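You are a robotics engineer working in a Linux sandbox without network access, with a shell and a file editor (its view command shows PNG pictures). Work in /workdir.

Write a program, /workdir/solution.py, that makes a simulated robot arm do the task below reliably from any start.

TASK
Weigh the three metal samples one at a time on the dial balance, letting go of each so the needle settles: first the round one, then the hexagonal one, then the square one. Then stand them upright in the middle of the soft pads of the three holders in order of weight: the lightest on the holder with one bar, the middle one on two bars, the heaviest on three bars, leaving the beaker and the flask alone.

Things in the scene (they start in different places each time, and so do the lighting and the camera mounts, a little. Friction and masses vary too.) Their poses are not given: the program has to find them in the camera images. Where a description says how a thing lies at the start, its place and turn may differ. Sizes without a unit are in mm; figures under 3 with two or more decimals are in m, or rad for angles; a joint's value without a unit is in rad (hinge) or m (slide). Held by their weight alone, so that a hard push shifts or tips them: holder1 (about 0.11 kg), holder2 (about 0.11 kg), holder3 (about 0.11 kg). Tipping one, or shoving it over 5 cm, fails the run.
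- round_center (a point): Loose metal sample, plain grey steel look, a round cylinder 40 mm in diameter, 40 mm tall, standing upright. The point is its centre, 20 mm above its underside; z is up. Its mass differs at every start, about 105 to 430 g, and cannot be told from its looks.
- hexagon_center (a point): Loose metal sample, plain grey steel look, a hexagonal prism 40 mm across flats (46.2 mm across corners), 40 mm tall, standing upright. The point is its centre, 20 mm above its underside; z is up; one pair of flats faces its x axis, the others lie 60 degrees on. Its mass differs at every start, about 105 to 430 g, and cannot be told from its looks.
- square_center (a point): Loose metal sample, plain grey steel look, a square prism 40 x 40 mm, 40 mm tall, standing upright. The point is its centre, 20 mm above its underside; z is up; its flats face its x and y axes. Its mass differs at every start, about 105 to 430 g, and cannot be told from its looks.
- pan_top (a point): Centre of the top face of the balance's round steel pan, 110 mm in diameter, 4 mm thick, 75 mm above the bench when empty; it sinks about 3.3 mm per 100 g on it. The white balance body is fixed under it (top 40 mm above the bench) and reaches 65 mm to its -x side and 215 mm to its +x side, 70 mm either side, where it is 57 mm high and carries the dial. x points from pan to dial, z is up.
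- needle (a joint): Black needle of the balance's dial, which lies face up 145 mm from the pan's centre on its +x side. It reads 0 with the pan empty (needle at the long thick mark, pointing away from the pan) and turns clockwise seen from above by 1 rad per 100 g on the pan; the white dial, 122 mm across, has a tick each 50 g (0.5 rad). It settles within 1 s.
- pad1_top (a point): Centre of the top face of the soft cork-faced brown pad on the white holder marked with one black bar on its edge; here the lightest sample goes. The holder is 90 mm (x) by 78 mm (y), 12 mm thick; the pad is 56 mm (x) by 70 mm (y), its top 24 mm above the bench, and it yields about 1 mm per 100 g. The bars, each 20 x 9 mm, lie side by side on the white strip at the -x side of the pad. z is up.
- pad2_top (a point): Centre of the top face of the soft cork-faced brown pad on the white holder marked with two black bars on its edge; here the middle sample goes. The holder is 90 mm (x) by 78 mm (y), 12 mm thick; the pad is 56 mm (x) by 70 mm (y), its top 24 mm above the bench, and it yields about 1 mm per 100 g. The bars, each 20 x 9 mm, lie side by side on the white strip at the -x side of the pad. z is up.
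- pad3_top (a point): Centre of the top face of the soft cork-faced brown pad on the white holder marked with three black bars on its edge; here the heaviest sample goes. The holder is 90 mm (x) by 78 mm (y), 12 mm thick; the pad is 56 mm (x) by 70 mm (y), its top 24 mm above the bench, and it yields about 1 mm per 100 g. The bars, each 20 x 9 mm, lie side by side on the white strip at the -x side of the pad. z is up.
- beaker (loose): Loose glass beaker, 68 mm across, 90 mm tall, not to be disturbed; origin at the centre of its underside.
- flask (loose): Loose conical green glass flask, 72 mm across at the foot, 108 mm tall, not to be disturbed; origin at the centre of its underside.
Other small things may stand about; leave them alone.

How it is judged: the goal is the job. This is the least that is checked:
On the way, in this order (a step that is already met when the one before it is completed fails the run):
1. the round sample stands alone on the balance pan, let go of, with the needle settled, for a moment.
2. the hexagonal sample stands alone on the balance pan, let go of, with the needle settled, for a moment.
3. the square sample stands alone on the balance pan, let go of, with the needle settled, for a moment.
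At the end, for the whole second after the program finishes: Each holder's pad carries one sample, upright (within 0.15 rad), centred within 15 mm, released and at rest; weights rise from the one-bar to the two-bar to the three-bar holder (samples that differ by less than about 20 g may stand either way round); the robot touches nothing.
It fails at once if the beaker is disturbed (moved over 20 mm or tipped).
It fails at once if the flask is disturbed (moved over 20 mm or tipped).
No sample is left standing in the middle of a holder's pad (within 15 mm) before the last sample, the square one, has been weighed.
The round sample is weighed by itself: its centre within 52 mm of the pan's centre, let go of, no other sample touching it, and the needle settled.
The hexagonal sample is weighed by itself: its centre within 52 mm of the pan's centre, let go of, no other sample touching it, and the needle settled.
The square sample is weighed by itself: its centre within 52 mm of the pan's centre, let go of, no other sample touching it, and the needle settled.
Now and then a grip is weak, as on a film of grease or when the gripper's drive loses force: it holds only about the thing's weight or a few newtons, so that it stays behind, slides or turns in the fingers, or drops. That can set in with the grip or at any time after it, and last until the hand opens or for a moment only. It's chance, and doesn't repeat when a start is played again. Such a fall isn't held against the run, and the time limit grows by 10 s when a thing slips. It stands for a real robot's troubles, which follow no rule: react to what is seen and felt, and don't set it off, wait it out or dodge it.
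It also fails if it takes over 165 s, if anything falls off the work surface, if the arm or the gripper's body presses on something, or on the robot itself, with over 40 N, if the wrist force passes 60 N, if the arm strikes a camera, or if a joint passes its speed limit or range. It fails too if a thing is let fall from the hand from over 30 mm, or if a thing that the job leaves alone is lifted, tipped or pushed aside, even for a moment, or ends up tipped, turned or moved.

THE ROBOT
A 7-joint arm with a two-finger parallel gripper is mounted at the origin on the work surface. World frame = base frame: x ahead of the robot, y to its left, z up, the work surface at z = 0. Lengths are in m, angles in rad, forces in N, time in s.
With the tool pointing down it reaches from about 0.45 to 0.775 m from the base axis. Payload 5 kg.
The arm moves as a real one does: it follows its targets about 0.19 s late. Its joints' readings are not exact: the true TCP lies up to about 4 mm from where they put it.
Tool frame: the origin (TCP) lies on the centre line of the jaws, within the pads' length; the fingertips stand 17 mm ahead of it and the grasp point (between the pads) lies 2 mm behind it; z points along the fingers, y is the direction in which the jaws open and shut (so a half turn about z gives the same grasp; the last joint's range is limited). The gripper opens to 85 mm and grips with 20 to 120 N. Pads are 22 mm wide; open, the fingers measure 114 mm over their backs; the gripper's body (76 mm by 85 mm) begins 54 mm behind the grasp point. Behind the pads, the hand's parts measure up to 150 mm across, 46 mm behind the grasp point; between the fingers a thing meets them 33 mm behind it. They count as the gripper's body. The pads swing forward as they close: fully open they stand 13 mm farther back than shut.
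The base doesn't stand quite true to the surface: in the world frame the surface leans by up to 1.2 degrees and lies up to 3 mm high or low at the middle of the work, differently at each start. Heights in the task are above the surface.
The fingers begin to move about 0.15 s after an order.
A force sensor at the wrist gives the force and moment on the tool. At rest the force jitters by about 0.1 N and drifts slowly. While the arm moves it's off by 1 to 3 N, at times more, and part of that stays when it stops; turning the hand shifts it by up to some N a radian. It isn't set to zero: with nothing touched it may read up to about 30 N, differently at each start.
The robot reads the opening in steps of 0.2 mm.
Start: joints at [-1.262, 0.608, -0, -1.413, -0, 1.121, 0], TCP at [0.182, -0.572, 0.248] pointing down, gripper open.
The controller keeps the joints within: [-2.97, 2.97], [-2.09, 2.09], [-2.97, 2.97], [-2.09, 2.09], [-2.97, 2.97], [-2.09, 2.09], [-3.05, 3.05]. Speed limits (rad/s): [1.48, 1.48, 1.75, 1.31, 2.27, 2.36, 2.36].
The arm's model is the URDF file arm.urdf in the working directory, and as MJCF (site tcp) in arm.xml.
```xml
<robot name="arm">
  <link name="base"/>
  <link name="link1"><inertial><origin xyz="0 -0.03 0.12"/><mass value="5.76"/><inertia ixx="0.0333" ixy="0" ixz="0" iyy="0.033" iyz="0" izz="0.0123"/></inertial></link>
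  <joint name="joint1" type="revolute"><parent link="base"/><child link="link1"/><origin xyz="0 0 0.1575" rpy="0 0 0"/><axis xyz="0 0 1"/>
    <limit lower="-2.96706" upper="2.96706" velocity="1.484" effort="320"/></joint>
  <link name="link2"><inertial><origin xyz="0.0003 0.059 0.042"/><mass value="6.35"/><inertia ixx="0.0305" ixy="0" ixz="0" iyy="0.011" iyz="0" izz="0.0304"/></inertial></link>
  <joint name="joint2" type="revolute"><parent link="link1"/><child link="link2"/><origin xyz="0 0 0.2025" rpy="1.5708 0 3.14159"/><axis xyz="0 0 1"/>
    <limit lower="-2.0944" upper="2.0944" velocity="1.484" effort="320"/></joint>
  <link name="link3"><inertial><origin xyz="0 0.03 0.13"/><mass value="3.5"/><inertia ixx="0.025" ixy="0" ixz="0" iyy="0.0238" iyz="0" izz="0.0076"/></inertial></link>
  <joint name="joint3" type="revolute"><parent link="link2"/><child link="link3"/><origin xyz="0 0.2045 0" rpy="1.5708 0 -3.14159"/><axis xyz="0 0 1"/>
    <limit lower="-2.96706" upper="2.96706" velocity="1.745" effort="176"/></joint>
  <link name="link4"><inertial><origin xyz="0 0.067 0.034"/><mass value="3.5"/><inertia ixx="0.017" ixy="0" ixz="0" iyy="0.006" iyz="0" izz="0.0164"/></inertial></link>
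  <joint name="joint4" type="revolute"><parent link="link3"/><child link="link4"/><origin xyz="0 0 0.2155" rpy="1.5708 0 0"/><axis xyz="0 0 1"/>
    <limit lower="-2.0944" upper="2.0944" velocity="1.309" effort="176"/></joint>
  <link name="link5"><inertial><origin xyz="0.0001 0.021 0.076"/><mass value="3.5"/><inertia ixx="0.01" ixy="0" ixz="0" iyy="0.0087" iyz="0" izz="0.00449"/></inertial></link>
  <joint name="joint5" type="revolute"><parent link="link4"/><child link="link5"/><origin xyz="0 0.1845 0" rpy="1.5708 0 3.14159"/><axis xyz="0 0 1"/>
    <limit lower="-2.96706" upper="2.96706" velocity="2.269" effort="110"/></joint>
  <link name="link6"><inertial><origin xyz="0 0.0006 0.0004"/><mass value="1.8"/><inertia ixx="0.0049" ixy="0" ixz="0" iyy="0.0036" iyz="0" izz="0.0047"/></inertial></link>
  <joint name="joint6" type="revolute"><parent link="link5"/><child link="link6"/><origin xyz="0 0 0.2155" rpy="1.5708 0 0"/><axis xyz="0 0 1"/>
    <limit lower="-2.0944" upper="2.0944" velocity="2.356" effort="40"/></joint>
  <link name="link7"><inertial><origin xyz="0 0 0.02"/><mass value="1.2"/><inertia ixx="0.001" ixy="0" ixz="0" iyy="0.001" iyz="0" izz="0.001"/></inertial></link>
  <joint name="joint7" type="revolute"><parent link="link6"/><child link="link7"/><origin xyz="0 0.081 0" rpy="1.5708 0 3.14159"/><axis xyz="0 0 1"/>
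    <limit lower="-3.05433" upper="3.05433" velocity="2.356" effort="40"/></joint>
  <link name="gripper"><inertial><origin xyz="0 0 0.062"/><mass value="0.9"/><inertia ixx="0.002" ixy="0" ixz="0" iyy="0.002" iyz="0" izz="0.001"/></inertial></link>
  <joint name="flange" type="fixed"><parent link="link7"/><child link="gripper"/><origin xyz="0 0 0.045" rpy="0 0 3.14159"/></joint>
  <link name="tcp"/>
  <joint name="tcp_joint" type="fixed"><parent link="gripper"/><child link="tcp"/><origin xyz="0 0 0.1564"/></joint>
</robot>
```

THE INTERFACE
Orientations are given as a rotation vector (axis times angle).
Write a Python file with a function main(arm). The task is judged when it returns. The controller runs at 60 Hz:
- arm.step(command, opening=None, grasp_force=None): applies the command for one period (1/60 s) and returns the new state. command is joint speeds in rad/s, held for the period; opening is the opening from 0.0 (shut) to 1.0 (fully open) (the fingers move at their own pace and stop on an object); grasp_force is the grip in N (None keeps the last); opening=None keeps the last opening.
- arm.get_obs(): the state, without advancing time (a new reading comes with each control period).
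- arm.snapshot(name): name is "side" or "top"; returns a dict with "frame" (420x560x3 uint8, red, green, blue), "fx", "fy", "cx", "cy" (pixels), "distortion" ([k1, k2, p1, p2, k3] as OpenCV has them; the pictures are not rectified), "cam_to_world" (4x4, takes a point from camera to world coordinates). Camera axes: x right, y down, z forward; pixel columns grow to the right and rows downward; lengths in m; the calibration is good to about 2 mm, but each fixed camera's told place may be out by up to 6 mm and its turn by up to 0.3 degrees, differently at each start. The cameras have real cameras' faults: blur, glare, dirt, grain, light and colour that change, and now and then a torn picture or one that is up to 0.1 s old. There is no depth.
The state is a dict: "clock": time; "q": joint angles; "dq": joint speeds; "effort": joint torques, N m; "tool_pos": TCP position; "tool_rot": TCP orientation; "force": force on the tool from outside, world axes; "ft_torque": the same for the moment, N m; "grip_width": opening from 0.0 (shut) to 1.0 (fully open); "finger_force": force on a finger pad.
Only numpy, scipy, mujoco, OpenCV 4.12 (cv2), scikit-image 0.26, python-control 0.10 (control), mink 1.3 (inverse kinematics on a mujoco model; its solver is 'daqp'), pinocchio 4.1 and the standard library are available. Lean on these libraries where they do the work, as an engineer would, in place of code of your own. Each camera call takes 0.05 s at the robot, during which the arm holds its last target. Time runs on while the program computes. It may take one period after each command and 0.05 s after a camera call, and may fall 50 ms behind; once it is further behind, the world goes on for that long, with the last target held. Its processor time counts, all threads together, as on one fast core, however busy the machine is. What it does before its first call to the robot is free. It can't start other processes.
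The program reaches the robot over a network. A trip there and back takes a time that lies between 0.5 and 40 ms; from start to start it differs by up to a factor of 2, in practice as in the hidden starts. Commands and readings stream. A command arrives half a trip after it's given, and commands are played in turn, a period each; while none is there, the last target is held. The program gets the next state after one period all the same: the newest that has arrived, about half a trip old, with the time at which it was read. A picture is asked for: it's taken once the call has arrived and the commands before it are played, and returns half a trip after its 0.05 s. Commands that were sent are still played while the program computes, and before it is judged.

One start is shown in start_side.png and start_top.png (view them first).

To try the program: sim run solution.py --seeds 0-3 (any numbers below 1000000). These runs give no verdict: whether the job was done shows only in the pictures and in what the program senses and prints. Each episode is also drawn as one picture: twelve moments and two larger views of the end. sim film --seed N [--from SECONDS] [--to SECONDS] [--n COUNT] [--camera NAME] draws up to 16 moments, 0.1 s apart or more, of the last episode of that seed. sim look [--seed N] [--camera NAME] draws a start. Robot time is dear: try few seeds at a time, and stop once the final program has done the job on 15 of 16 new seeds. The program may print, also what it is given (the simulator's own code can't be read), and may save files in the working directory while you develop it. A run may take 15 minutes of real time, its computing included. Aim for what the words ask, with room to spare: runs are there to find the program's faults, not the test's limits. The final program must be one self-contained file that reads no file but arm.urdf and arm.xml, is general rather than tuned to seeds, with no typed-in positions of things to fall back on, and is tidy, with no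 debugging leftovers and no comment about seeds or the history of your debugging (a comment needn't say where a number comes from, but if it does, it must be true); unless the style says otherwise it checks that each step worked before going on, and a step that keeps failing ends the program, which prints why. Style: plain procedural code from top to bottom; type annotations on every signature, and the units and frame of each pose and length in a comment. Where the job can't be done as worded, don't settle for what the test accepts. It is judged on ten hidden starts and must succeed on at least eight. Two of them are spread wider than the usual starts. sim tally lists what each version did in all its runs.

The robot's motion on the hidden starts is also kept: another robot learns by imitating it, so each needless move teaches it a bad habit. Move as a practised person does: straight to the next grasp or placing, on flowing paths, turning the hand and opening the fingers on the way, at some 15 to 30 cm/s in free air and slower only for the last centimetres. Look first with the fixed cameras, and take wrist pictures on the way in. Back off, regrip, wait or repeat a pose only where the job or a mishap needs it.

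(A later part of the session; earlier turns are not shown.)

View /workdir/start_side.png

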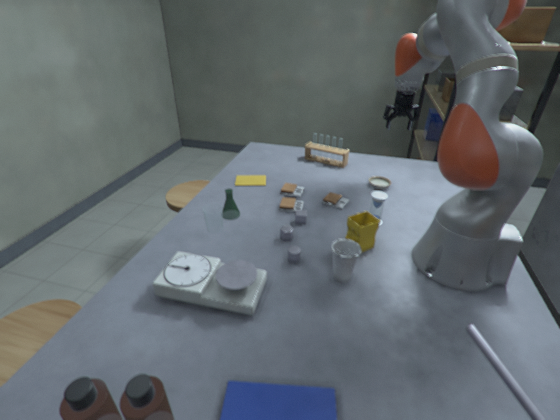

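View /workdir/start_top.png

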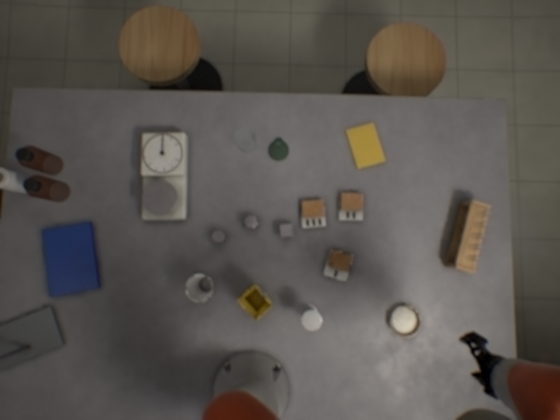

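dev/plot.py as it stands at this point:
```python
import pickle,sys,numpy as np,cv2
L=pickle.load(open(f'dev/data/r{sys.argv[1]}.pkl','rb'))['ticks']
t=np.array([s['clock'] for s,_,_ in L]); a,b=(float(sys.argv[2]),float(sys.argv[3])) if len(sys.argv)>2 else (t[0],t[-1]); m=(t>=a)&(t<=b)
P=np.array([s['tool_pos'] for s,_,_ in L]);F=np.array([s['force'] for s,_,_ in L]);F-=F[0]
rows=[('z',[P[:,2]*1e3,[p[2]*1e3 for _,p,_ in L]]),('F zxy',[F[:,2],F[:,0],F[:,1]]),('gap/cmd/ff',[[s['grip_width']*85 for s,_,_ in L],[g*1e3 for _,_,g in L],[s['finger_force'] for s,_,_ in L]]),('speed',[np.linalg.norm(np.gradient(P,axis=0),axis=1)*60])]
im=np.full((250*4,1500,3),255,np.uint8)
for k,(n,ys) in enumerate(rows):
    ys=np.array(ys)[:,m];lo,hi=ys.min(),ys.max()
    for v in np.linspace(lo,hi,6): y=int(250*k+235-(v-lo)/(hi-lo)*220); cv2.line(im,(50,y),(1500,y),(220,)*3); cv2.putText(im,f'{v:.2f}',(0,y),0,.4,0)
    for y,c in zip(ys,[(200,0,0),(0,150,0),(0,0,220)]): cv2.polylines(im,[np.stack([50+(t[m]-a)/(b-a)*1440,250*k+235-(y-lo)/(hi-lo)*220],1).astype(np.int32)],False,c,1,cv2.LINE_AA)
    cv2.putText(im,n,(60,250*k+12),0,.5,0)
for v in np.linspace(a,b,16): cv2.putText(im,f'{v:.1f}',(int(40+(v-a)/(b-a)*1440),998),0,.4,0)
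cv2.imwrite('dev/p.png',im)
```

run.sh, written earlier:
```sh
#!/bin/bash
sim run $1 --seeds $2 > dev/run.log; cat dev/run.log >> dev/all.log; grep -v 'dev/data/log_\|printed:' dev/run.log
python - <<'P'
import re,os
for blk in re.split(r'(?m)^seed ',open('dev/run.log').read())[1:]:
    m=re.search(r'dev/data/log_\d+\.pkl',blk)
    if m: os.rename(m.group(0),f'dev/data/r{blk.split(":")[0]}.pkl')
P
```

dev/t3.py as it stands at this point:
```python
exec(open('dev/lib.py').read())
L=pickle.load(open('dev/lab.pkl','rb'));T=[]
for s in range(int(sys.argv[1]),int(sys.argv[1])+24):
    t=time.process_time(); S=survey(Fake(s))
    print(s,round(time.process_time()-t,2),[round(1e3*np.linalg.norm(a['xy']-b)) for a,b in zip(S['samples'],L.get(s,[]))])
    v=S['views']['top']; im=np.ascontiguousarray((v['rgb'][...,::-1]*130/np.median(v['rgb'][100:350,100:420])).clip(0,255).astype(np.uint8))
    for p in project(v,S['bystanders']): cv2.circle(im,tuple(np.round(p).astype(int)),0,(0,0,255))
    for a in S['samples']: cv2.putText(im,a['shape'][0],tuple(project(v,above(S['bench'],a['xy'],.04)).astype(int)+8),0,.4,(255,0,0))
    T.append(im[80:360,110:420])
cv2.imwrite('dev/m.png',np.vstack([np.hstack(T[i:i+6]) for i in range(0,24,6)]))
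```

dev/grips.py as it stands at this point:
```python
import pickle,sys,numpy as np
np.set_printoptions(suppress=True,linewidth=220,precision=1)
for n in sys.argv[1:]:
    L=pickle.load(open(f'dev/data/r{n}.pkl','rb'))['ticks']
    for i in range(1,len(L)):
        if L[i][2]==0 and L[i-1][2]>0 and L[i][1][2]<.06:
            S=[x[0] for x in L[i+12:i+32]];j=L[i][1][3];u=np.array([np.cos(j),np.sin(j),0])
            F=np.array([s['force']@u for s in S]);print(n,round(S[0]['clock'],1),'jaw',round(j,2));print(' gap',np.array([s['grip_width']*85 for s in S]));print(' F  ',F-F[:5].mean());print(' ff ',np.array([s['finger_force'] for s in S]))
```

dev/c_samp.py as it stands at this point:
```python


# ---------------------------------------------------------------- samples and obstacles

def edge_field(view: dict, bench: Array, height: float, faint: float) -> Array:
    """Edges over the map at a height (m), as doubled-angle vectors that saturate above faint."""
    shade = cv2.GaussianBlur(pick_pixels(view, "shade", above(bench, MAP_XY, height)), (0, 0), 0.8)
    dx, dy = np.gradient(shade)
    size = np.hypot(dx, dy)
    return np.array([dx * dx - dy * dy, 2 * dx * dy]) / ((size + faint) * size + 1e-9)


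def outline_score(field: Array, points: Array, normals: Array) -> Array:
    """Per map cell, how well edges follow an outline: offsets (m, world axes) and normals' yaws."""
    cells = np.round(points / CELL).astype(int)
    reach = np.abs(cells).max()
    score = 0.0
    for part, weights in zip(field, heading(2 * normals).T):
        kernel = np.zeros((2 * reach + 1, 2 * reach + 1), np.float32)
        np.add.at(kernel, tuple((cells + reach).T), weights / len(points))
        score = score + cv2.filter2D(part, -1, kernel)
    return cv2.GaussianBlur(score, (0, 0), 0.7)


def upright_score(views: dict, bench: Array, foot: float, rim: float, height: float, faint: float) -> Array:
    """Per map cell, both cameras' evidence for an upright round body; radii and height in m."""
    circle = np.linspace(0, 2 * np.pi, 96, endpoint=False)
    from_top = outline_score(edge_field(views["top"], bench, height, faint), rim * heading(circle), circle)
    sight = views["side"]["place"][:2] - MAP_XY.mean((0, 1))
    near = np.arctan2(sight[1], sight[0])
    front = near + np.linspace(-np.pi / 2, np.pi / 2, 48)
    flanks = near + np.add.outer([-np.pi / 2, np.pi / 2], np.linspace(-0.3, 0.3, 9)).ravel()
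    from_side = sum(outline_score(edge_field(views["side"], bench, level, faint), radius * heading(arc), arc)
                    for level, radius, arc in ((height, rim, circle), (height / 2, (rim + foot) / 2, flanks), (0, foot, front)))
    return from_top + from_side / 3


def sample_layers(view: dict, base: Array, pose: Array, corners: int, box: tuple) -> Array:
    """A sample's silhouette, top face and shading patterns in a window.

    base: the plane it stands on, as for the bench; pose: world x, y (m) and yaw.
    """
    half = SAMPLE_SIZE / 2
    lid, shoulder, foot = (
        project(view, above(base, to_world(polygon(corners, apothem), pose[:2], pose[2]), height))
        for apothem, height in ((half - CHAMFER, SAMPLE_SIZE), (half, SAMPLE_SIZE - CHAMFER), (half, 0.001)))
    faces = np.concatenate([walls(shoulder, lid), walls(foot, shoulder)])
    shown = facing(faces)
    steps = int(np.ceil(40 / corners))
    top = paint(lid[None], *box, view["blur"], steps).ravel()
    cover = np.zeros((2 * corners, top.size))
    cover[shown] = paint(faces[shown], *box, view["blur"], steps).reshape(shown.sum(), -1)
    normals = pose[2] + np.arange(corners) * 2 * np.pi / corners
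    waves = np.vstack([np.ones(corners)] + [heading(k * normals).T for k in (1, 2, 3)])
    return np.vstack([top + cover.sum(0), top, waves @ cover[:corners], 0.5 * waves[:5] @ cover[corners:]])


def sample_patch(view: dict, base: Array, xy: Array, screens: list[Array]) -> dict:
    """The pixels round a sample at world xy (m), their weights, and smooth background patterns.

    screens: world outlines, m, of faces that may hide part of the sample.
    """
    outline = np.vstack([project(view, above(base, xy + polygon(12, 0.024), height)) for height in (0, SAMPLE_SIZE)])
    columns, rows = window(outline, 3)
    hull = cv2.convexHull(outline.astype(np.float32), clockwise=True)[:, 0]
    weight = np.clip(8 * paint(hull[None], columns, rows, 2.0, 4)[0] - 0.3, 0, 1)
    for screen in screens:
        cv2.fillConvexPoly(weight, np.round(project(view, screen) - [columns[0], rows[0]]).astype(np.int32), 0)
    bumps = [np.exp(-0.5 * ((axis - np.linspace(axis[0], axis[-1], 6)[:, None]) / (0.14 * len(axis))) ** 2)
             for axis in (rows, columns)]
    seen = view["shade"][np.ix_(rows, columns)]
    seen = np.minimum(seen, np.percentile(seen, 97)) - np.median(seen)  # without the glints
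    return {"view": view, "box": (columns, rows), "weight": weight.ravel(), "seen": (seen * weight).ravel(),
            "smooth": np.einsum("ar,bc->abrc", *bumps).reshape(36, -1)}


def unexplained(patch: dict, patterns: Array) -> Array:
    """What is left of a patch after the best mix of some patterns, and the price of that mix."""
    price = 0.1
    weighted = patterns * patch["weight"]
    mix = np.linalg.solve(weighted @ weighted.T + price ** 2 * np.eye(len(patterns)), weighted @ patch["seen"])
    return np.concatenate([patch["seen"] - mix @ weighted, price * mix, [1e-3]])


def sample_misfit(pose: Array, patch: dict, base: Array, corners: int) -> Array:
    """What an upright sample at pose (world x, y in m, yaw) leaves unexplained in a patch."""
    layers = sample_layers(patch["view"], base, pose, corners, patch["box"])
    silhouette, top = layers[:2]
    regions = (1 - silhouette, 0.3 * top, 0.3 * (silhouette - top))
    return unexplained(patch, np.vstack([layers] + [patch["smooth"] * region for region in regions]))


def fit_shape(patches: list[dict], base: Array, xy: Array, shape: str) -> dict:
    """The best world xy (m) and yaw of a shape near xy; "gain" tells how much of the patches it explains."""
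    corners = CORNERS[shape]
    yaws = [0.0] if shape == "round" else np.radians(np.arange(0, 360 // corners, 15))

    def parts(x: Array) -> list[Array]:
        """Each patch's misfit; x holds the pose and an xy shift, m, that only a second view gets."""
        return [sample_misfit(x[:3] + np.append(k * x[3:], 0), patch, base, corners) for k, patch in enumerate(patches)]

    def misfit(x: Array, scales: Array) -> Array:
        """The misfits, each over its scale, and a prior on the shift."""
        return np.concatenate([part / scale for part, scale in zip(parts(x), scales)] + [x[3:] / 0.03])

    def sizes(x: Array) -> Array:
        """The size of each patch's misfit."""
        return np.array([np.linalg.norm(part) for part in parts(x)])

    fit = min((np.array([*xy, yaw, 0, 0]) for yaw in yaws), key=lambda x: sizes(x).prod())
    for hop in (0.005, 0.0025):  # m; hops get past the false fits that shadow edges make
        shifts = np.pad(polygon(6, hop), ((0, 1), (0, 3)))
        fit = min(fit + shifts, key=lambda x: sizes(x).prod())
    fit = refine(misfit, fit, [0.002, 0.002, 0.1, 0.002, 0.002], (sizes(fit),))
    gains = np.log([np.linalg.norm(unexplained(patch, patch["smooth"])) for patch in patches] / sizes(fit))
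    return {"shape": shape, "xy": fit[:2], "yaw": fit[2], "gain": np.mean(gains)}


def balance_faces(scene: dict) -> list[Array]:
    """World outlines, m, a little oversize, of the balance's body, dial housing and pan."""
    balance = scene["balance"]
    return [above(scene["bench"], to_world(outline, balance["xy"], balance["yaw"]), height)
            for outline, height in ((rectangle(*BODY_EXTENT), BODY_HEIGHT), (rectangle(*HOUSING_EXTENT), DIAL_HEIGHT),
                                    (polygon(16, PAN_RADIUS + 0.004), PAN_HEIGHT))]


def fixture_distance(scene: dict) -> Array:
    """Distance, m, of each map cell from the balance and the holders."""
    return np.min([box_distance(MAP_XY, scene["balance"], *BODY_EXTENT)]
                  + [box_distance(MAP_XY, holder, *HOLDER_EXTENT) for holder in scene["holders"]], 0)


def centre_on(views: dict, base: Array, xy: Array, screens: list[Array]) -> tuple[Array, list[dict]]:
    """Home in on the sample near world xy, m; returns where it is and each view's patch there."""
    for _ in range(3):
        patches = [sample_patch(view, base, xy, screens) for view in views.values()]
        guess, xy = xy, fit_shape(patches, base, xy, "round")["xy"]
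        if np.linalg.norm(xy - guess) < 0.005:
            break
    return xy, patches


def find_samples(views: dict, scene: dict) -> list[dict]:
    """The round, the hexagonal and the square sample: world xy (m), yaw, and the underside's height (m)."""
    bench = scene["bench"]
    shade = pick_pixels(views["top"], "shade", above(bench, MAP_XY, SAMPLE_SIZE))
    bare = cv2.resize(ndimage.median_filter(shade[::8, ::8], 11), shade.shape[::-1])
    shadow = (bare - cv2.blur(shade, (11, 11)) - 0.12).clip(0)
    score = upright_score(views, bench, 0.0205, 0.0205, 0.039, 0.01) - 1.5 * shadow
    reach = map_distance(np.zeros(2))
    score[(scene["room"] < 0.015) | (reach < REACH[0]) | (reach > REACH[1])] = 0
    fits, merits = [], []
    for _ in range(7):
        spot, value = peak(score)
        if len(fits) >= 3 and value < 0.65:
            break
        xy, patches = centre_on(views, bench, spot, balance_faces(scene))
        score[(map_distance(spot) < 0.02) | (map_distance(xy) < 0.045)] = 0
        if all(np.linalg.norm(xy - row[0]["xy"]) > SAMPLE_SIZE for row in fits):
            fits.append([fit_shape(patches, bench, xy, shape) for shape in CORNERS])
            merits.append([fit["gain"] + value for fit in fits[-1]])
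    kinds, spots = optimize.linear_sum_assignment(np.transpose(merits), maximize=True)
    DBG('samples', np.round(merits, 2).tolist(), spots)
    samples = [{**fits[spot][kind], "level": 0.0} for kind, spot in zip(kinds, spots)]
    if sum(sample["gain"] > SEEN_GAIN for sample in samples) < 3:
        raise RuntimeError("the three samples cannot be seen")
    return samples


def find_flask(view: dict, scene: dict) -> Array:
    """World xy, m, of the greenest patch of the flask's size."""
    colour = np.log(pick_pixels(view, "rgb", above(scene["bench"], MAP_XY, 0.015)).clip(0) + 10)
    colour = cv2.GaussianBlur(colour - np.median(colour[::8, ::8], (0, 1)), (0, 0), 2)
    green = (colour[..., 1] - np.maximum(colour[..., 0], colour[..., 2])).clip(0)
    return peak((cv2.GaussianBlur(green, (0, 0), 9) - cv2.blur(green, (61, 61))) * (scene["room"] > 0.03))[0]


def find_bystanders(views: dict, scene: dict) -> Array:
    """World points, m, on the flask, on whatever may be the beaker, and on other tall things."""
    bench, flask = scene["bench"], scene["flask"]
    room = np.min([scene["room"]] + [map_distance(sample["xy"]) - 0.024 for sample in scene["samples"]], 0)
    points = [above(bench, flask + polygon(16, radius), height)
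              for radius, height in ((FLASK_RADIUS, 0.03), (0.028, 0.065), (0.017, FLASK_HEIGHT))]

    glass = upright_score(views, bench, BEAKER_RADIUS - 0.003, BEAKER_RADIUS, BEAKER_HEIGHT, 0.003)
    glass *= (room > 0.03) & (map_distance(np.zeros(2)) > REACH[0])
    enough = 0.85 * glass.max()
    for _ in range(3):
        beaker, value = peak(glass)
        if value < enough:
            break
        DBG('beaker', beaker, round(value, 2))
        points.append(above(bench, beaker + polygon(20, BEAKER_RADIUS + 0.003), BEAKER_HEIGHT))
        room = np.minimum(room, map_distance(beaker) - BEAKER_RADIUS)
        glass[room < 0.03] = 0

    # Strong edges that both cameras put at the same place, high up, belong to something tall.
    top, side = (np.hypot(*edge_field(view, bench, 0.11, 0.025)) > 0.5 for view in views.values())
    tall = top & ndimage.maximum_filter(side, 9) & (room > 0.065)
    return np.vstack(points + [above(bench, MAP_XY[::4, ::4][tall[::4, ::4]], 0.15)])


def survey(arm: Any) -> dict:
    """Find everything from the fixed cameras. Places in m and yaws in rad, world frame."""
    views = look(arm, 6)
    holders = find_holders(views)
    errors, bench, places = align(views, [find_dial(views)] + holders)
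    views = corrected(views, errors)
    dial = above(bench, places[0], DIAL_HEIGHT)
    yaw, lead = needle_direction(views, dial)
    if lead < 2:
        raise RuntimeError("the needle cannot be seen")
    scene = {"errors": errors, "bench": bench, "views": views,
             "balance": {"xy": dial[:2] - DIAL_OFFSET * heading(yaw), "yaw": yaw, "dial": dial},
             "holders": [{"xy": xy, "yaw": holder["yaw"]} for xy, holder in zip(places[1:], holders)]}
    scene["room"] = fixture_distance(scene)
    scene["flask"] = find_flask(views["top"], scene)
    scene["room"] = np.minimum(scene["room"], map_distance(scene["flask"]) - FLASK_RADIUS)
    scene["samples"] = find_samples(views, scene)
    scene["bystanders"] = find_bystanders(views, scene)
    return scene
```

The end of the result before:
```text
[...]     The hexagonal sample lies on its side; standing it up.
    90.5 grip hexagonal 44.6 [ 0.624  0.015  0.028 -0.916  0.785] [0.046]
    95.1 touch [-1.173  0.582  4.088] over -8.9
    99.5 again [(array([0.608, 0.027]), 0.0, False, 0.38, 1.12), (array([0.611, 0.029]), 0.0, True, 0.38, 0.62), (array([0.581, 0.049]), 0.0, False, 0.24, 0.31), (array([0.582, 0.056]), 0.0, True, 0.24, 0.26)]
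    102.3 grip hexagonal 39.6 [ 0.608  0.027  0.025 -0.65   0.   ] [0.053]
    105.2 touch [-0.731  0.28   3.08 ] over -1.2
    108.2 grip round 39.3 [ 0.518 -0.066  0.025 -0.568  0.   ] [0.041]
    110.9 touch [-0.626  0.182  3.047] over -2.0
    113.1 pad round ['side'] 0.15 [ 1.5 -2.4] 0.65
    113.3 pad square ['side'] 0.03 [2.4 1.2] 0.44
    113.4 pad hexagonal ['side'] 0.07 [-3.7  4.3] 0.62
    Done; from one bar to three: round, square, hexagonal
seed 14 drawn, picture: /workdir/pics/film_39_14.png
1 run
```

```bash
cd /workdir; cp dev/data/r14.pkl dev/data/r1014.pkl; cp dev/data/r13.pkl dev/data/r1013.pkl; cat > dev/t6.py <<'E'
exec(open('dev/lib.py').read())
def DBGSAVE(*a): pass
def fix(V):
    for v in V.values(): v['rgb']=v['rgb'].astype(np.float32); v['shade']=np.log(v['rgb'].mean(2)+10)
T=[]
for n in sys.argv[1:]:
  for V,S,lost,near,within,load in pickle.load(open(f'dev/data/r{n}.pkl','rb'))['saved']:
    fix(V);fix(S['views']); look=lambda *a:V; corrected=lambda v,e:v; read_balance=lambda *a:load
    f=find_again(None,S,lost,near,within); print(n,lost['shape'],f and (f['xy'],f['lying'],round(f['yaw'],2)))
    p=above(S['bench'],f['xy'] if f else near,(f['level'] if f else 0)+.02)
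    T.append(np.vstack([cv2.resize(cv2.normalize(cv2.getRectSubPix(v['shade'],(41,41),tuple(project(v,p).round())),None,0,255,cv2.NORM_MINMAX),(164,164),interpolation=cv2.INTER_CUBIC) for v in V.values()]))
T+=[T[0]*0]*(-len(T)%8)
cv2.imwrite('dev/m.png',np.vstack([np.hstack(T[i:i+8]) for i in range(0,len(T),8)]).clip(0,255).astype(np.uint8))
E
python dev/t6.py 1013 1014 >/dev/null; sim film --seed 14 --from 38 --to 46 --n 12 --camera side; cp $(ls -t pics/* | head -1) dev/f.png; python dev/plot.py 14 36 47
```

View /workdir/dev/m.png

View /workdir/dev/f.png

View /workdir/dev/p.png

```text
picture: /workdir/pics/part_1_14.png
```

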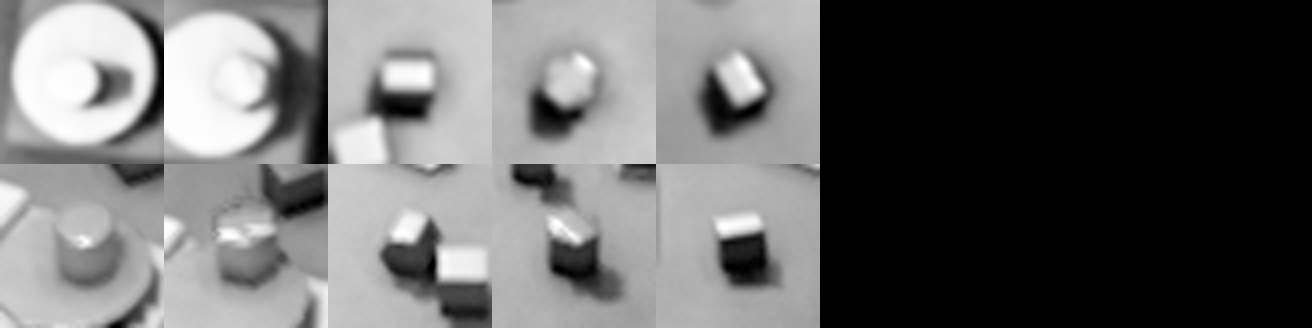

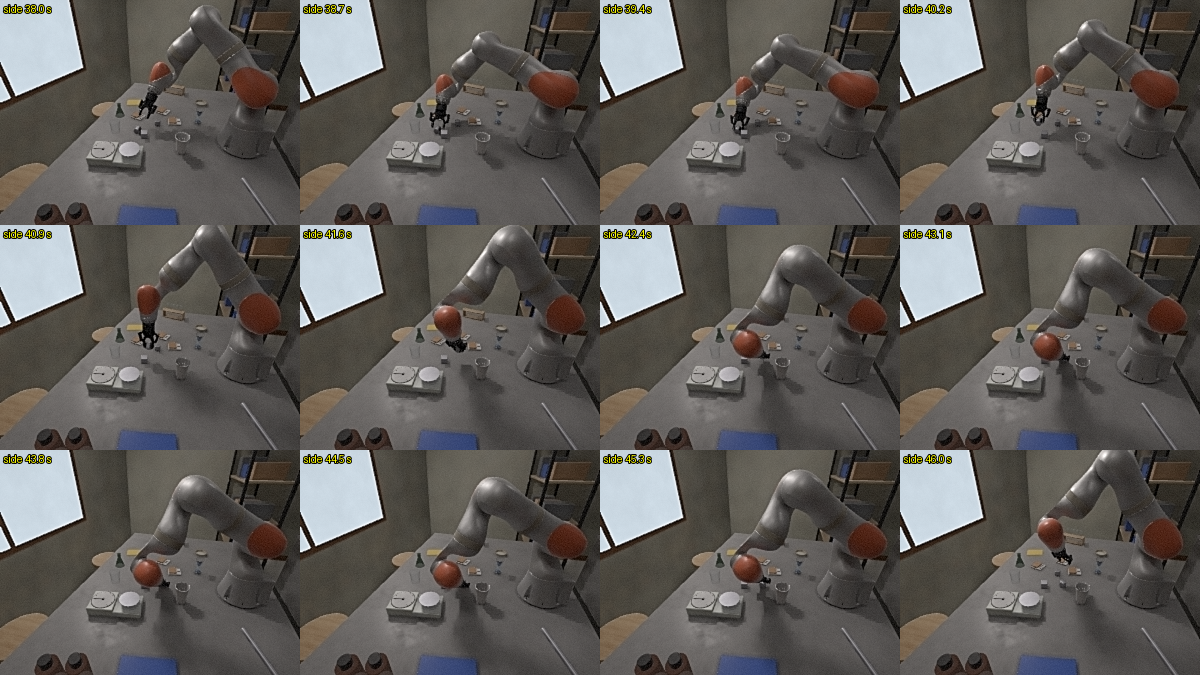

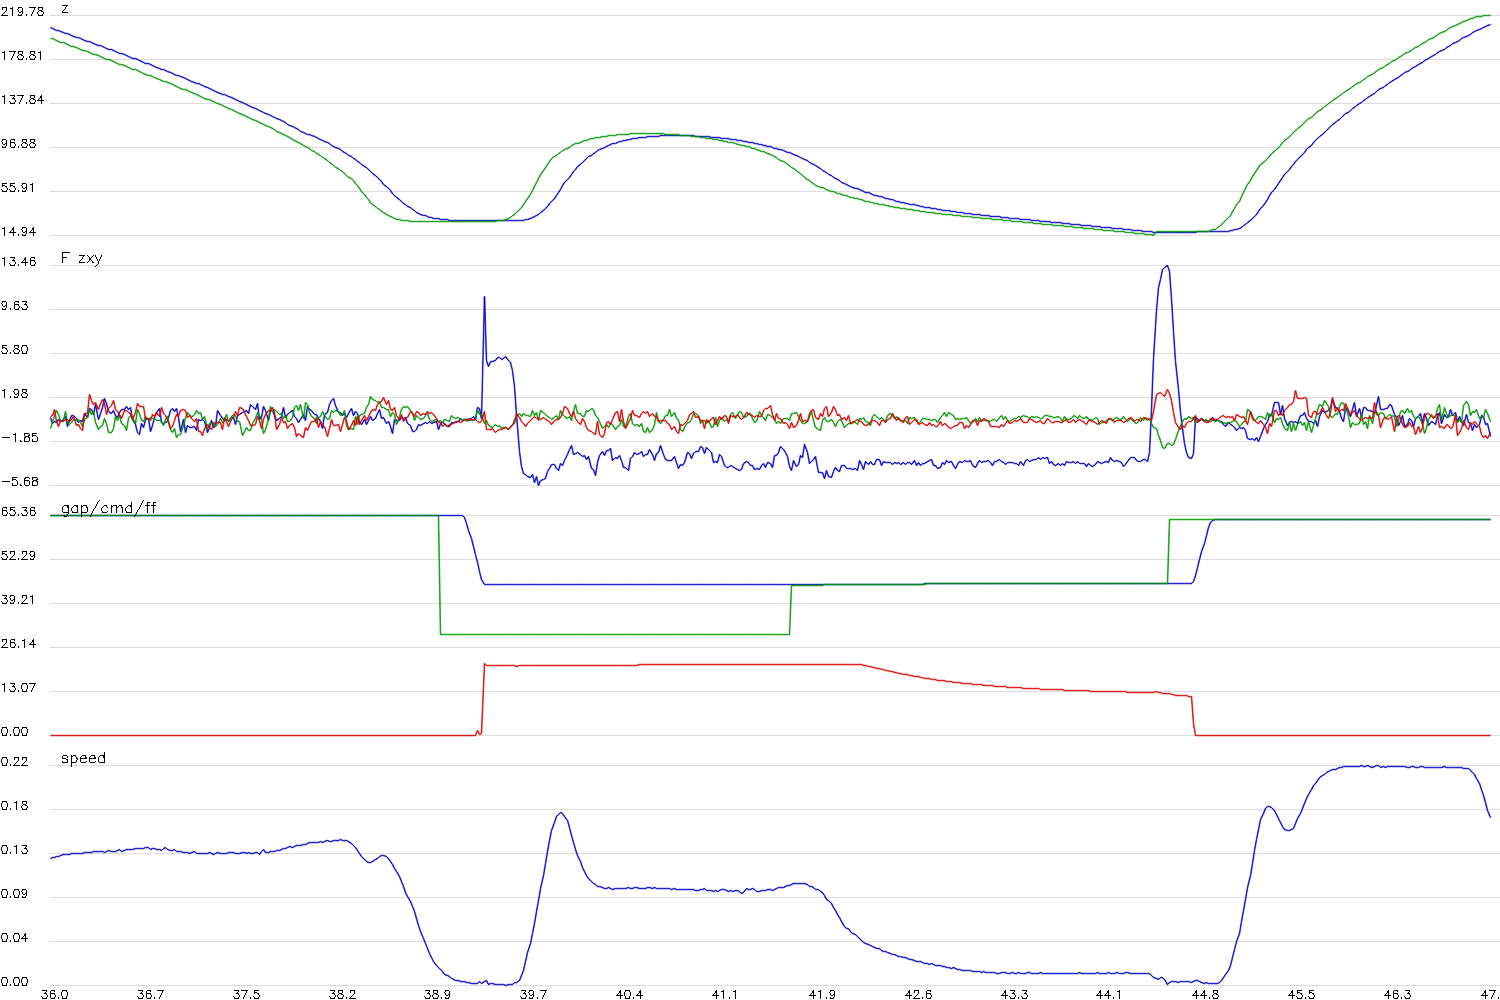

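```bash
cd /workdir; python - <<'E'
import mujoco,numpy as np
rng=np.random.default_rng(0)
for n in (4,6,24):
  a=np.arange(n)*2*np.pi/n
  V=' '.join(f'{r/np.cos(np.pi/n)*np.cos(t)} {r/np.cos(np.pi/n)*np.sin(t)} {z}' for r,z in((.0175,-.02),(.02,-.0175),(.02,.0175),(.0175,.02)) for t in a)
  m=mujoco.MjModel.from_xml_string(f'<mujoco><option timestep=".001" cone="elliptic" impratio="10"/><default><geom solref=".005 1"/></default><asset><mesh name="m" vertex="{V}"/></asset><worldbody><geom type="plane" size="1 1 1"/><body><freejoint/><geom type="mesh" mesh="m" mass=".3"/></body></worldbody></mujoco>');d=mujoco.MjData(m)
  for h in (.04,.07,.11):
    o=[]
    for v in (0,.15,.2,.28):
      c=0
      for k in range(40):
        mujoco.mj_resetData(m,d);m.geom_friction[:,0]=rng.uniform(.5,1.1);y=rng.uniform(0,3);d.qpos[:]=[0,0,h+.02,np.cos(y),0,0,np.sin(y)];d.qvel[:]=[v,0,0,*rng.normal(0,1.5,3)];mujoco.mj_step(m,d,900);c+=d.xmat[1,8]<.9
      o.append(int(c))
    print(n,h,o)
E
cat > dev/lay.py <<'E'
def sort_by_weight(robot,scene):
    for s in scene['samples'][:2]:
        if s['shape']=='hexagonal': s['yaw']+=np.pi/2
        stand_up(robot,scene,s)
    s=scene['samples'][0]
    if s['lying']: stand_up(robot,scene,s)
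E
cat dev/[a-e]_*.py dev/dbg.py dev/lay.py > dev/drill.py; dev/run.sh dev/drill.py 17-19 | grep -v felt; for s in 17 18 19; do cp dev/data/r$s.pkl dev/data/r10$s.pkl; done; python dev/t6.py 1013 1014 1017 1018 1019 >/dev/null
```

View /workdir/dev/m.png

```text
4 0.04 [0, 0, 0, 2]
4 0.07 [3, 4, 6, 6]
4 0.11 [11, 16, 20, 14]
6 0.04 [0, 0, 0, 1]
6 0.07 [6, 8, 12, 12]
6 0.11 [21, 21, 18, 14]
24 0.04 [4, 11, 9, 13]
24 0.07 [25, 21, 23, 26]
24 0.11 [31, 30, 32, 33]
seed 17: ran (34.68 s, 4.28 s of it while the program computed)
  peaks (forces smoothed over 0.04 s; joint_speed as a share of its limit): {'wrist_N': 19.4, 'joint_speed': 0.8}
    3.1 samples [[2.03, 2.14, 1.79], [1.54, 1.54, 1.9], [1.76, 1.72, 1.5]] [2 0 1]
    7.5 grip round 39.0 [ 0.491  0.021  0.03  -1.321 -0.785] [0.019]
    11.9 touch [-1.167 -0.933  8.259] over -5.9
    16.1 again [(array([0.582, 0.093]), 0.0, False, 0.55, 0.42), (array([0.582, 0.095]), 0.0, True, 0.55, 0.59)]
    19.6 grip hexagonal 39.5 [0.479 0.103 0.031 0.206 0.785] [0.019]
    The hexagonal sample slipped out of the fingers.
    20.4 lost [0.479 0.103 0.068] [0.    0.    0.037]
    22.7 grip round 38.9 [ 0.576  0.089  0.031 -0.762  0.785] [0.025]
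    27.4 touch [-1.038 -1.076  7.474] over -3.9
    33.3 again [(array([0.396, 0.328]), 0.0, False, 0.3, 0.97), (array([0.394, 0.329]), 0.0, True, 0.3, 0.67), (array([0.396, 0.328]), 0.0, False, 0.2, 1.08), (array([0.393, 0.329]), 0.0, True, 0.2, 0.76)]
seed 18: ran (40.31 s, 3.93 s of it while the program computed)
  peaks (forces smoothed over 0.04 s; joint_speed as a share of its limit): {'wrist_N': 16.45, 'joint_speed': 0.8}
    3.0 samples [[2.5, 2.33, 1.97], [1.71, 1.96, 1.65], [1.48, 1.47, 1.86], [1.27, 1.22, 1.12]] [0 1 2]
    7.9 grip round 38.9 [ 0.673  0.105  0.029 -1.48   0.785] [0.029]
    11.6 touch [ 0.36  -0.246  3.685] over 0.7
    15.7 again [(array([0.614, 0.099]), 0.0, False, 0.32, 0.35), (array([0.614, 0.098]), 0.0, True, 0.32, 0.51)]
    19.0 grip hexagonal 39.5 [ 0.42   0.16   0.028 -2.511 -0.785] [0.058]
    23.2 touch [-0.567  0.187  5.164] over -5.6
    27.7 again [(array([0.423, 0.175]), 0.0, False, 0.28, 0.68), (array([0.421, 0.176]), 0.0, True, 0.28, 0.8)]
    30.9 grip round 39.0 [ 0.608  0.103  0.028 -2.312  0.785] [0.046]
    34.3 touch [-1.092 -0.901  7.634] over 4.7
    38.9 again [(array([0.595, 0.101]), 0.0, False, 0.21, 1.11), (array([0.596, 0.102]), 0.0, True, 0.21, 0.78), (array([0.609, 0.06 ]), 0.0, False, 0.14, 0.28), (array([0.609, 0.064]), 0.0, True, 0.14, 0.35)]
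seed 19: ran (40.7 s, 4.41 s of it while the program computed)
  peaks (forces smoothed over 0.04 s; joint_speed as a share of its limit): {'wrist_N': 14.99, 'joint_speed': 0.8}
    2.8 samples [[2.3, 2.52, 2.05], [2.64, 2.5, 2.11], [1.57, 1.57, 2.16]] [1 0 2]
    7.4 grip round 38.7 [ 0.535  0.1    0.031 -1.504 -0.785] [0.068]
    11.4 touch [ 0.247 -0.223  3.507] over -2.1
    15.5 again [(array([0.528, 0.102]), 0.0, False, 0.45, 0.53), (array([0.531, 0.103]), 0.0, True, 0.45, 0.8)]
    18.3 grip hexagonal 39.5 [ 0.647 -0.046  0.029 -2.249  0.785] [0.033]
    22.1 touch [-0.329 -1.196  6.925] over 0.6
    26.8 again [(array([ 0.653, -0.02 ]), 0.0, False, 0.39, 0.68), (array([ 0.653, -0.02 ]), 0.0, True, 0.39, 1.05), (array([ 0.653, -0.02 ]), 0.0, False, 0.31, 0.66), (array([ 0.653, -0.019]), 0.0, True, 0.31, 1.02)]
    30.3 grip round 38.9 [ 0.537  0.098  0.031 -2.282 -0.785] [0.075]
    34.5 touch [-0.178 -0.191  3.012] over -5.6
    39.3 again [(array([0.534, 0.107]), 0.0, False, 0.35, 1.44), (array([0.534, 0.108]), 0.0, True, 0.35, 0.75), (array([0.534, 0.107]), 0.0, False, 0.2, 1.48), (array([0.534, 0.107]), 0.0, True, 0.2, 0.81)]
seed 17 drawn, picture: /workdir/pics/film_42_17.png
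seed 18 drawn, picture: /workdir/pics/film_42_18.png
seed 19 drawn, picture: /workdir/pics/film_42_19.png
3 run
```

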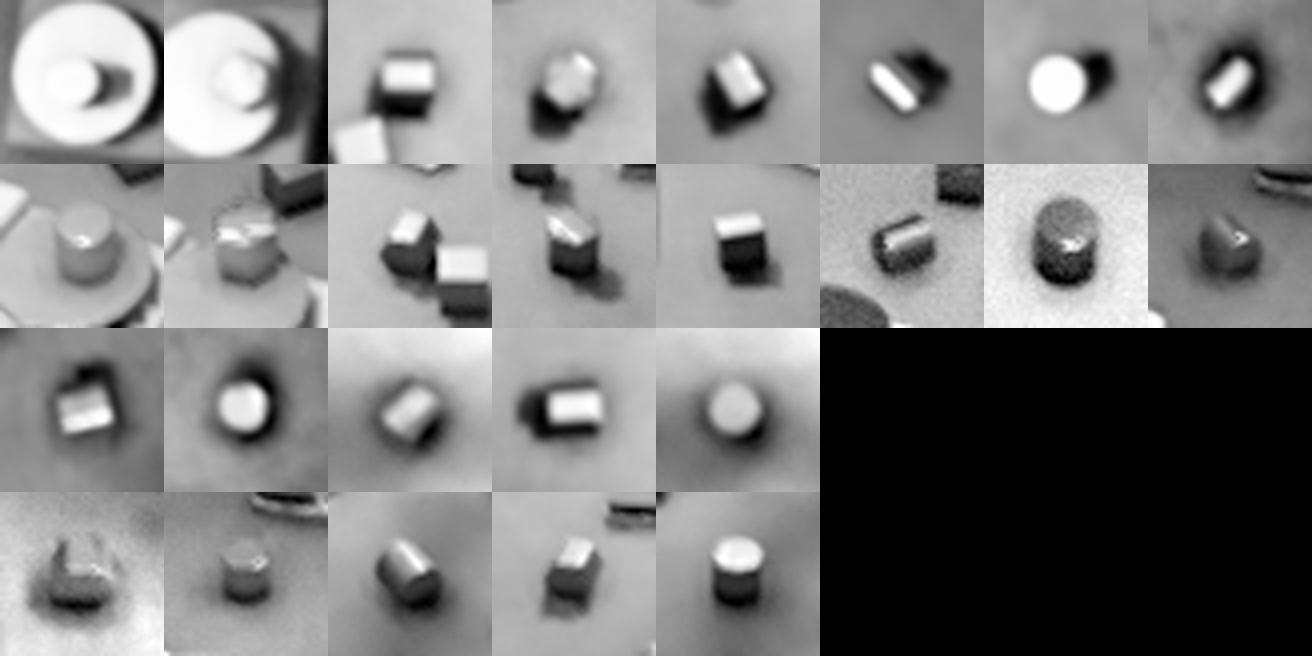

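```bash
cd /workdir; python - <<'E'
exec(open('dev/ed.py').read())
f='dev/c_samp.py'
rep(f,'''    return np.vstack([top + cover.sum(0), top, waves @ cover[:corners], 0.5 * waves[:5] @ cover[corners:]])''','''    flanks = 2 * cover[corners:] if lying else 0.5 * waves[:5] @ cover[corners:]  # lying, they shine in stripes
    return np.vstack([top + cover.sum(0), top, waves @ cover[:corners], flanks])''')
rep(f,'''                fits.append({**fit_shape(patches, base, xy, lost["shape"], lying), "level": level, "fresh": value})''','''                fit = fit_shape(patches, base, xy, lost["shape"], lying)
                if np.linalg.norm(fit["xy"] - xy) > 0.003:
                    closer = [sample_patch(view, base, fit["xy"], screens) for view in views.values()]
                    fit = fit_shape(closer, base, fit["xy"], lost["shape"], lying)
                fits.append({**fit, "level": level, "fresh": value})''')
rep(f,'''            base = bench + [0, 0, level]
            xy, patches = centre_on(views, base, spot, [] if level else balance_faces(scene))''','''            base, screens = bench + [0, 0, level], [] if level else balance_faces(scene)
            xy, patches = centre_on(views, base, spot, screens)''')
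E
python dev/t6.py 1013 1014 1017 1018 1019 | cut -c1-330
```

```text
again [(array([0.583, 0.317]), 0.06817488996007617, False, 0.33, 1.14), (array([0.581, 0.328]), 0.06817488996007617, True, 0.33, 0.85)]
1013 round (array([0.583, 0.317]), False, np.float64(0.06))
again [(array([0.591, 0.29 ]), 0.07076670389928776, False, 0.25, 0.83), (array([0.589, 0.293]), 0.07076670389928776, True, 0.25, 0.44)]
1013 hexagonal (array([0.591, 0.29 ]), False, np.float64(0.49))
again [(array([0.628, 0.053]), 0.0, False, 0.4, 0.62), (array([0.628, 0.054]), 0.0, True, 0.4, 0.86), (array([0.623, 0.098]), 0.0, False, 0.3, 0.55), (array([0.623, 0.099]), 0.0, True, 0.3, 0.46)]
1014 hexagonal (array([0.628, 0.054]), True, np.float64(1.6))
again [(array([0.457, 0.048]), 0.0, False, 0.38, 1.04), (array([0.463, 0.06 ]), 0.0, True, 0.38, 0.47), (array([0.457, 0.048]), 0.0, False, 0.28, 1.0), (array([0.458, 0.047]), 0.0, True, 0.28, 0.38)]
1014 hexagonal (array([0.457, 0.048]), False, np.float64(0.36))
again [(array([0.68 , 0.064]), 0.0, False, 0.45, 0.84), (array([0.681, 0.064]), 0.0, True, 0.45, 0.7), (array([0.696, 0.023]), 0.0, False, 0.28, 0.51), (array([0.696, 0.022]), 0.0, True, 0.28, 0.42), (array([0.661, 0.093]), 0.0, False, 0.27, 0.41), (array([0.664, 0.083]), 0.0, True, 0.27, 0.85)]
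1014 hexagonal (array([0.68 , 0.064]), False, np.float64(0.76))
again [(array([0.582, 0.093]), 0.0, False, 0.55, 0.42), (array([0.578, 0.096]), 0.0, True, 0.55, 0.81)]
1017 round (array([0.578, 0.096]), True, np.float64(0.81))
again [(array([0.396, 0.328]), 0.0, False, 0.3, 0.97), (array([0.395, 0.329]), 0.0, True, 0.3, 0.68), (array([0.396, 0.328]), 0.0, False, 0.2, 1.08), (array([0.392, 0.329]), 0.0, True, 0.2, 0.63)]
1017 round (array([0.396, 0.328]), False, np.float64(0.26))
again [(array([0.614, 0.099]), 0.0, False, 0.32, 0.35), (array([0.616, 0.1  ]), 0.0, True, 0.32, 0.71)]
1018 round (array([0.616, 0.1  ]), True, np.float64(2.4))
again [(array([0.423, 0.175]), 0.0, False, 0.28, 0.68), (array([0.421, 0.176]), 0.0, True, 0.28, 0.76)]
1018 hexagonal (array([0.421, 0.176]), True, np.float64(0.29))
again [(array([0.595, 0.101]), 0.0, False, 0.21, 1.11), (array([0.596, 0.102]), 0.0, True, 0.21, 0.81), (array([0.609, 0.06 ]), 0.0, False, 0.14, 0.28), (array([0.607, 0.062]), 0.0, True, 0.14, 0.46)]
1018 round (array([0.595, 0.101]), False, np.float64(0.05))
again [(array([0.528, 0.102]), 0.0, False, 0.45, 0.53), (array([0.531, 0.103]), 0.0, True, 0.45, 0.9)]
1019 round (array([0.531, 0.103]), True, np.float64(2.42))
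again [(array([ 0.653, -0.02 ]), 0.0, False, 0.39, 0.68), (array([ 0.653, -0.02 ]), 0.0, True, 0.39, 1.08), (array([ 0.653, -0.02 ]), 0.0, False, 0.31, 0.66), (array([ 0.653, -0.02 ]), 0.0, True, 0.31, 1.05)]
1019 hexagonal (array([ 0.653, -0.02 ]), True, np.float64(1.62))
again [(array([0.534, 0.107]), 0.0, False, 0.35, 1.44), (array([0.535, 0.108]), 0.0, True, 0.35, 0.81), (array([0.534, 0.107]), 0.0, False, 0.2, 1.48), (array([0.535, 0.108]), 0.0, True, 0.2, 0.87)]
1019 round (array([0.534, 0.107]), False, np.float64(0.05))
```

```bash
cd /workdir; python - <<'E'
exec(open('dev/ed.py').read())
f='dev/c_samp.py'
rep(f,'''    fit = min((np.array([*xy, yaw, 0, 0]) for yaw in yaws), key=lambda x: sizes(x).prod())''','''    places = [xy, *(xy + polygon(4, 0.004))] if lying else [xy]
    fit = min((np.array([*place, yaw, 0, 0]) for place in places for yaw in yaws), key=lambda x: sizes(x).prod())''')
rep(f,'''    return max(fits, key=lambda fit: fit["gain"] + fit["fresh"], default=None)''','''    # A lying sample's reflections are modelled less well, so it gets a head start.
    return max(fits, key=lambda fit: fit["gain"] + 2 * fit["fresh"] + 0.15 * fit["lying"], default=None)''')
rep(f,'fit["fresh"] / 2 for','0.65 * fit["fresh"] for')
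E
python dev/t6.py 1013 1014 1017 1018 1019 | cut -c1-230
```

```text
again [(array([0.583, 0.317]), 0.06817488996007617, False, 0.33, 1.14), (array([0.586, 0.327]), 0.06817488996007617, True, 0.33, 0.8)]
1013 round (array([0.583, 0.317]), False, np.float64(0.06))
again [(array([0.591, 0.29 ]), 0.07076670389928776, False, 0.25, 0.83), (array([0.589, 0.293]), 0.07076670389928776, True, 0.25, 0.44)]
1013 hexagonal (array([0.591, 0.29 ]), False, np.float64(0.49))
again [(array([0.628, 0.053]), 0.0, False, 0.4, 0.62), (array([0.628, 0.054]), 0.0, True, 0.4, 0.86), (array([0.623, 0.098]), 0.0, False, 0.3, 0.55), (array([0.623, 0.099]), 0.0, True, 0.3, 0.46)]
1014 hexagonal (array([0.628, 0.054]), True, np.float64(1.6))
again [(array([0.457, 0.048]), 0.0, False, 0.38, 1.04), (array([0.463, 0.06 ]), 0.0, True, 0.38, 0.47), (array([0.457, 0.048]), 0.0, False, 0.28, 1.0), (array([0.461, 0.052]), 0.0, True, 0.28, 0.49)]
1014 hexagonal (array([0.457, 0.048]), False, np.float64(0.36))
again [(array([0.68 , 0.064]), 0.0, False, 0.45, 0.84), (array([0.677, 0.066]), 0.0, True, 0.45, 0.98)]
1014 hexagonal (array([0.677, 0.066]), True, np.float64(0.56))
again [(array([0.582, 0.093]), 0.0, False, 0.55, 0.42), (array([0.578, 0.096]), 0.0, True, 0.55, 0.81)]
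1017 round (array([0.578, 0.096]), True, np.float64(0.81))
again [(array([0.396, 0.328]), 0.0, False, 0.3, 0.97), (array([0.395, 0.329]), 0.0, True, 0.3, 0.68)]
1017 round (array([0.396, 0.328]), False, np.float64(0.01))
again [(array([0.614, 0.099]), 0.0, False, 0.32, 0.35), (array([0.616, 0.1  ]), 0.0, True, 0.32, 0.71)]
1018 round (array([0.616, 0.1  ]), True, np.float64(2.4))
again [(array([0.423, 0.175]), 0.0, False, 0.28, 0.68), (array([0.418, 0.17 ]), 0.0, True, 0.28, 0.81)]
1018 hexagonal (array([0.418, 0.17 ]), True, np.float64(1.83))
again [(array([0.595, 0.101]), 0.0, False, 0.21, 1.11), (array([0.596, 0.102]), 0.0, True, 0.21, 0.81)]
1018 round (array([0.595, 0.101]), False, np.float64(0.05))
again [(array([0.528, 0.102]), 0.0, False, 0.45, 0.53), (array([0.531, 0.103]), 0.0, True, 0.45, 0.89)]
1019 round (array([0.531, 0.103]), True, np.float64(2.41))
again [(array([ 0.653, -0.02 ]), 0.0, False, 0.39, 0.68), (array([ 0.653, -0.02 ]), 0.0, True, 0.39, 1.08), (array([ 0.653, -0.02 ]), 0.0, False, 0.31, 0.66), (array([ 0.653, -0.02 ]), 0.0, True, 0.31, 1.05)]
1019 hexagonal (array([ 0.653, -0.02 ]), True, np.float64(1.62))
again [(array([0.534, 0.107]), 0.0, False, 0.35, 1.44), (array([0.538, 0.104]), 0.0, True, 0.35, 0.66)]
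1019 round (array([0.534, 0.107]), False, np.float64(0.05))
```

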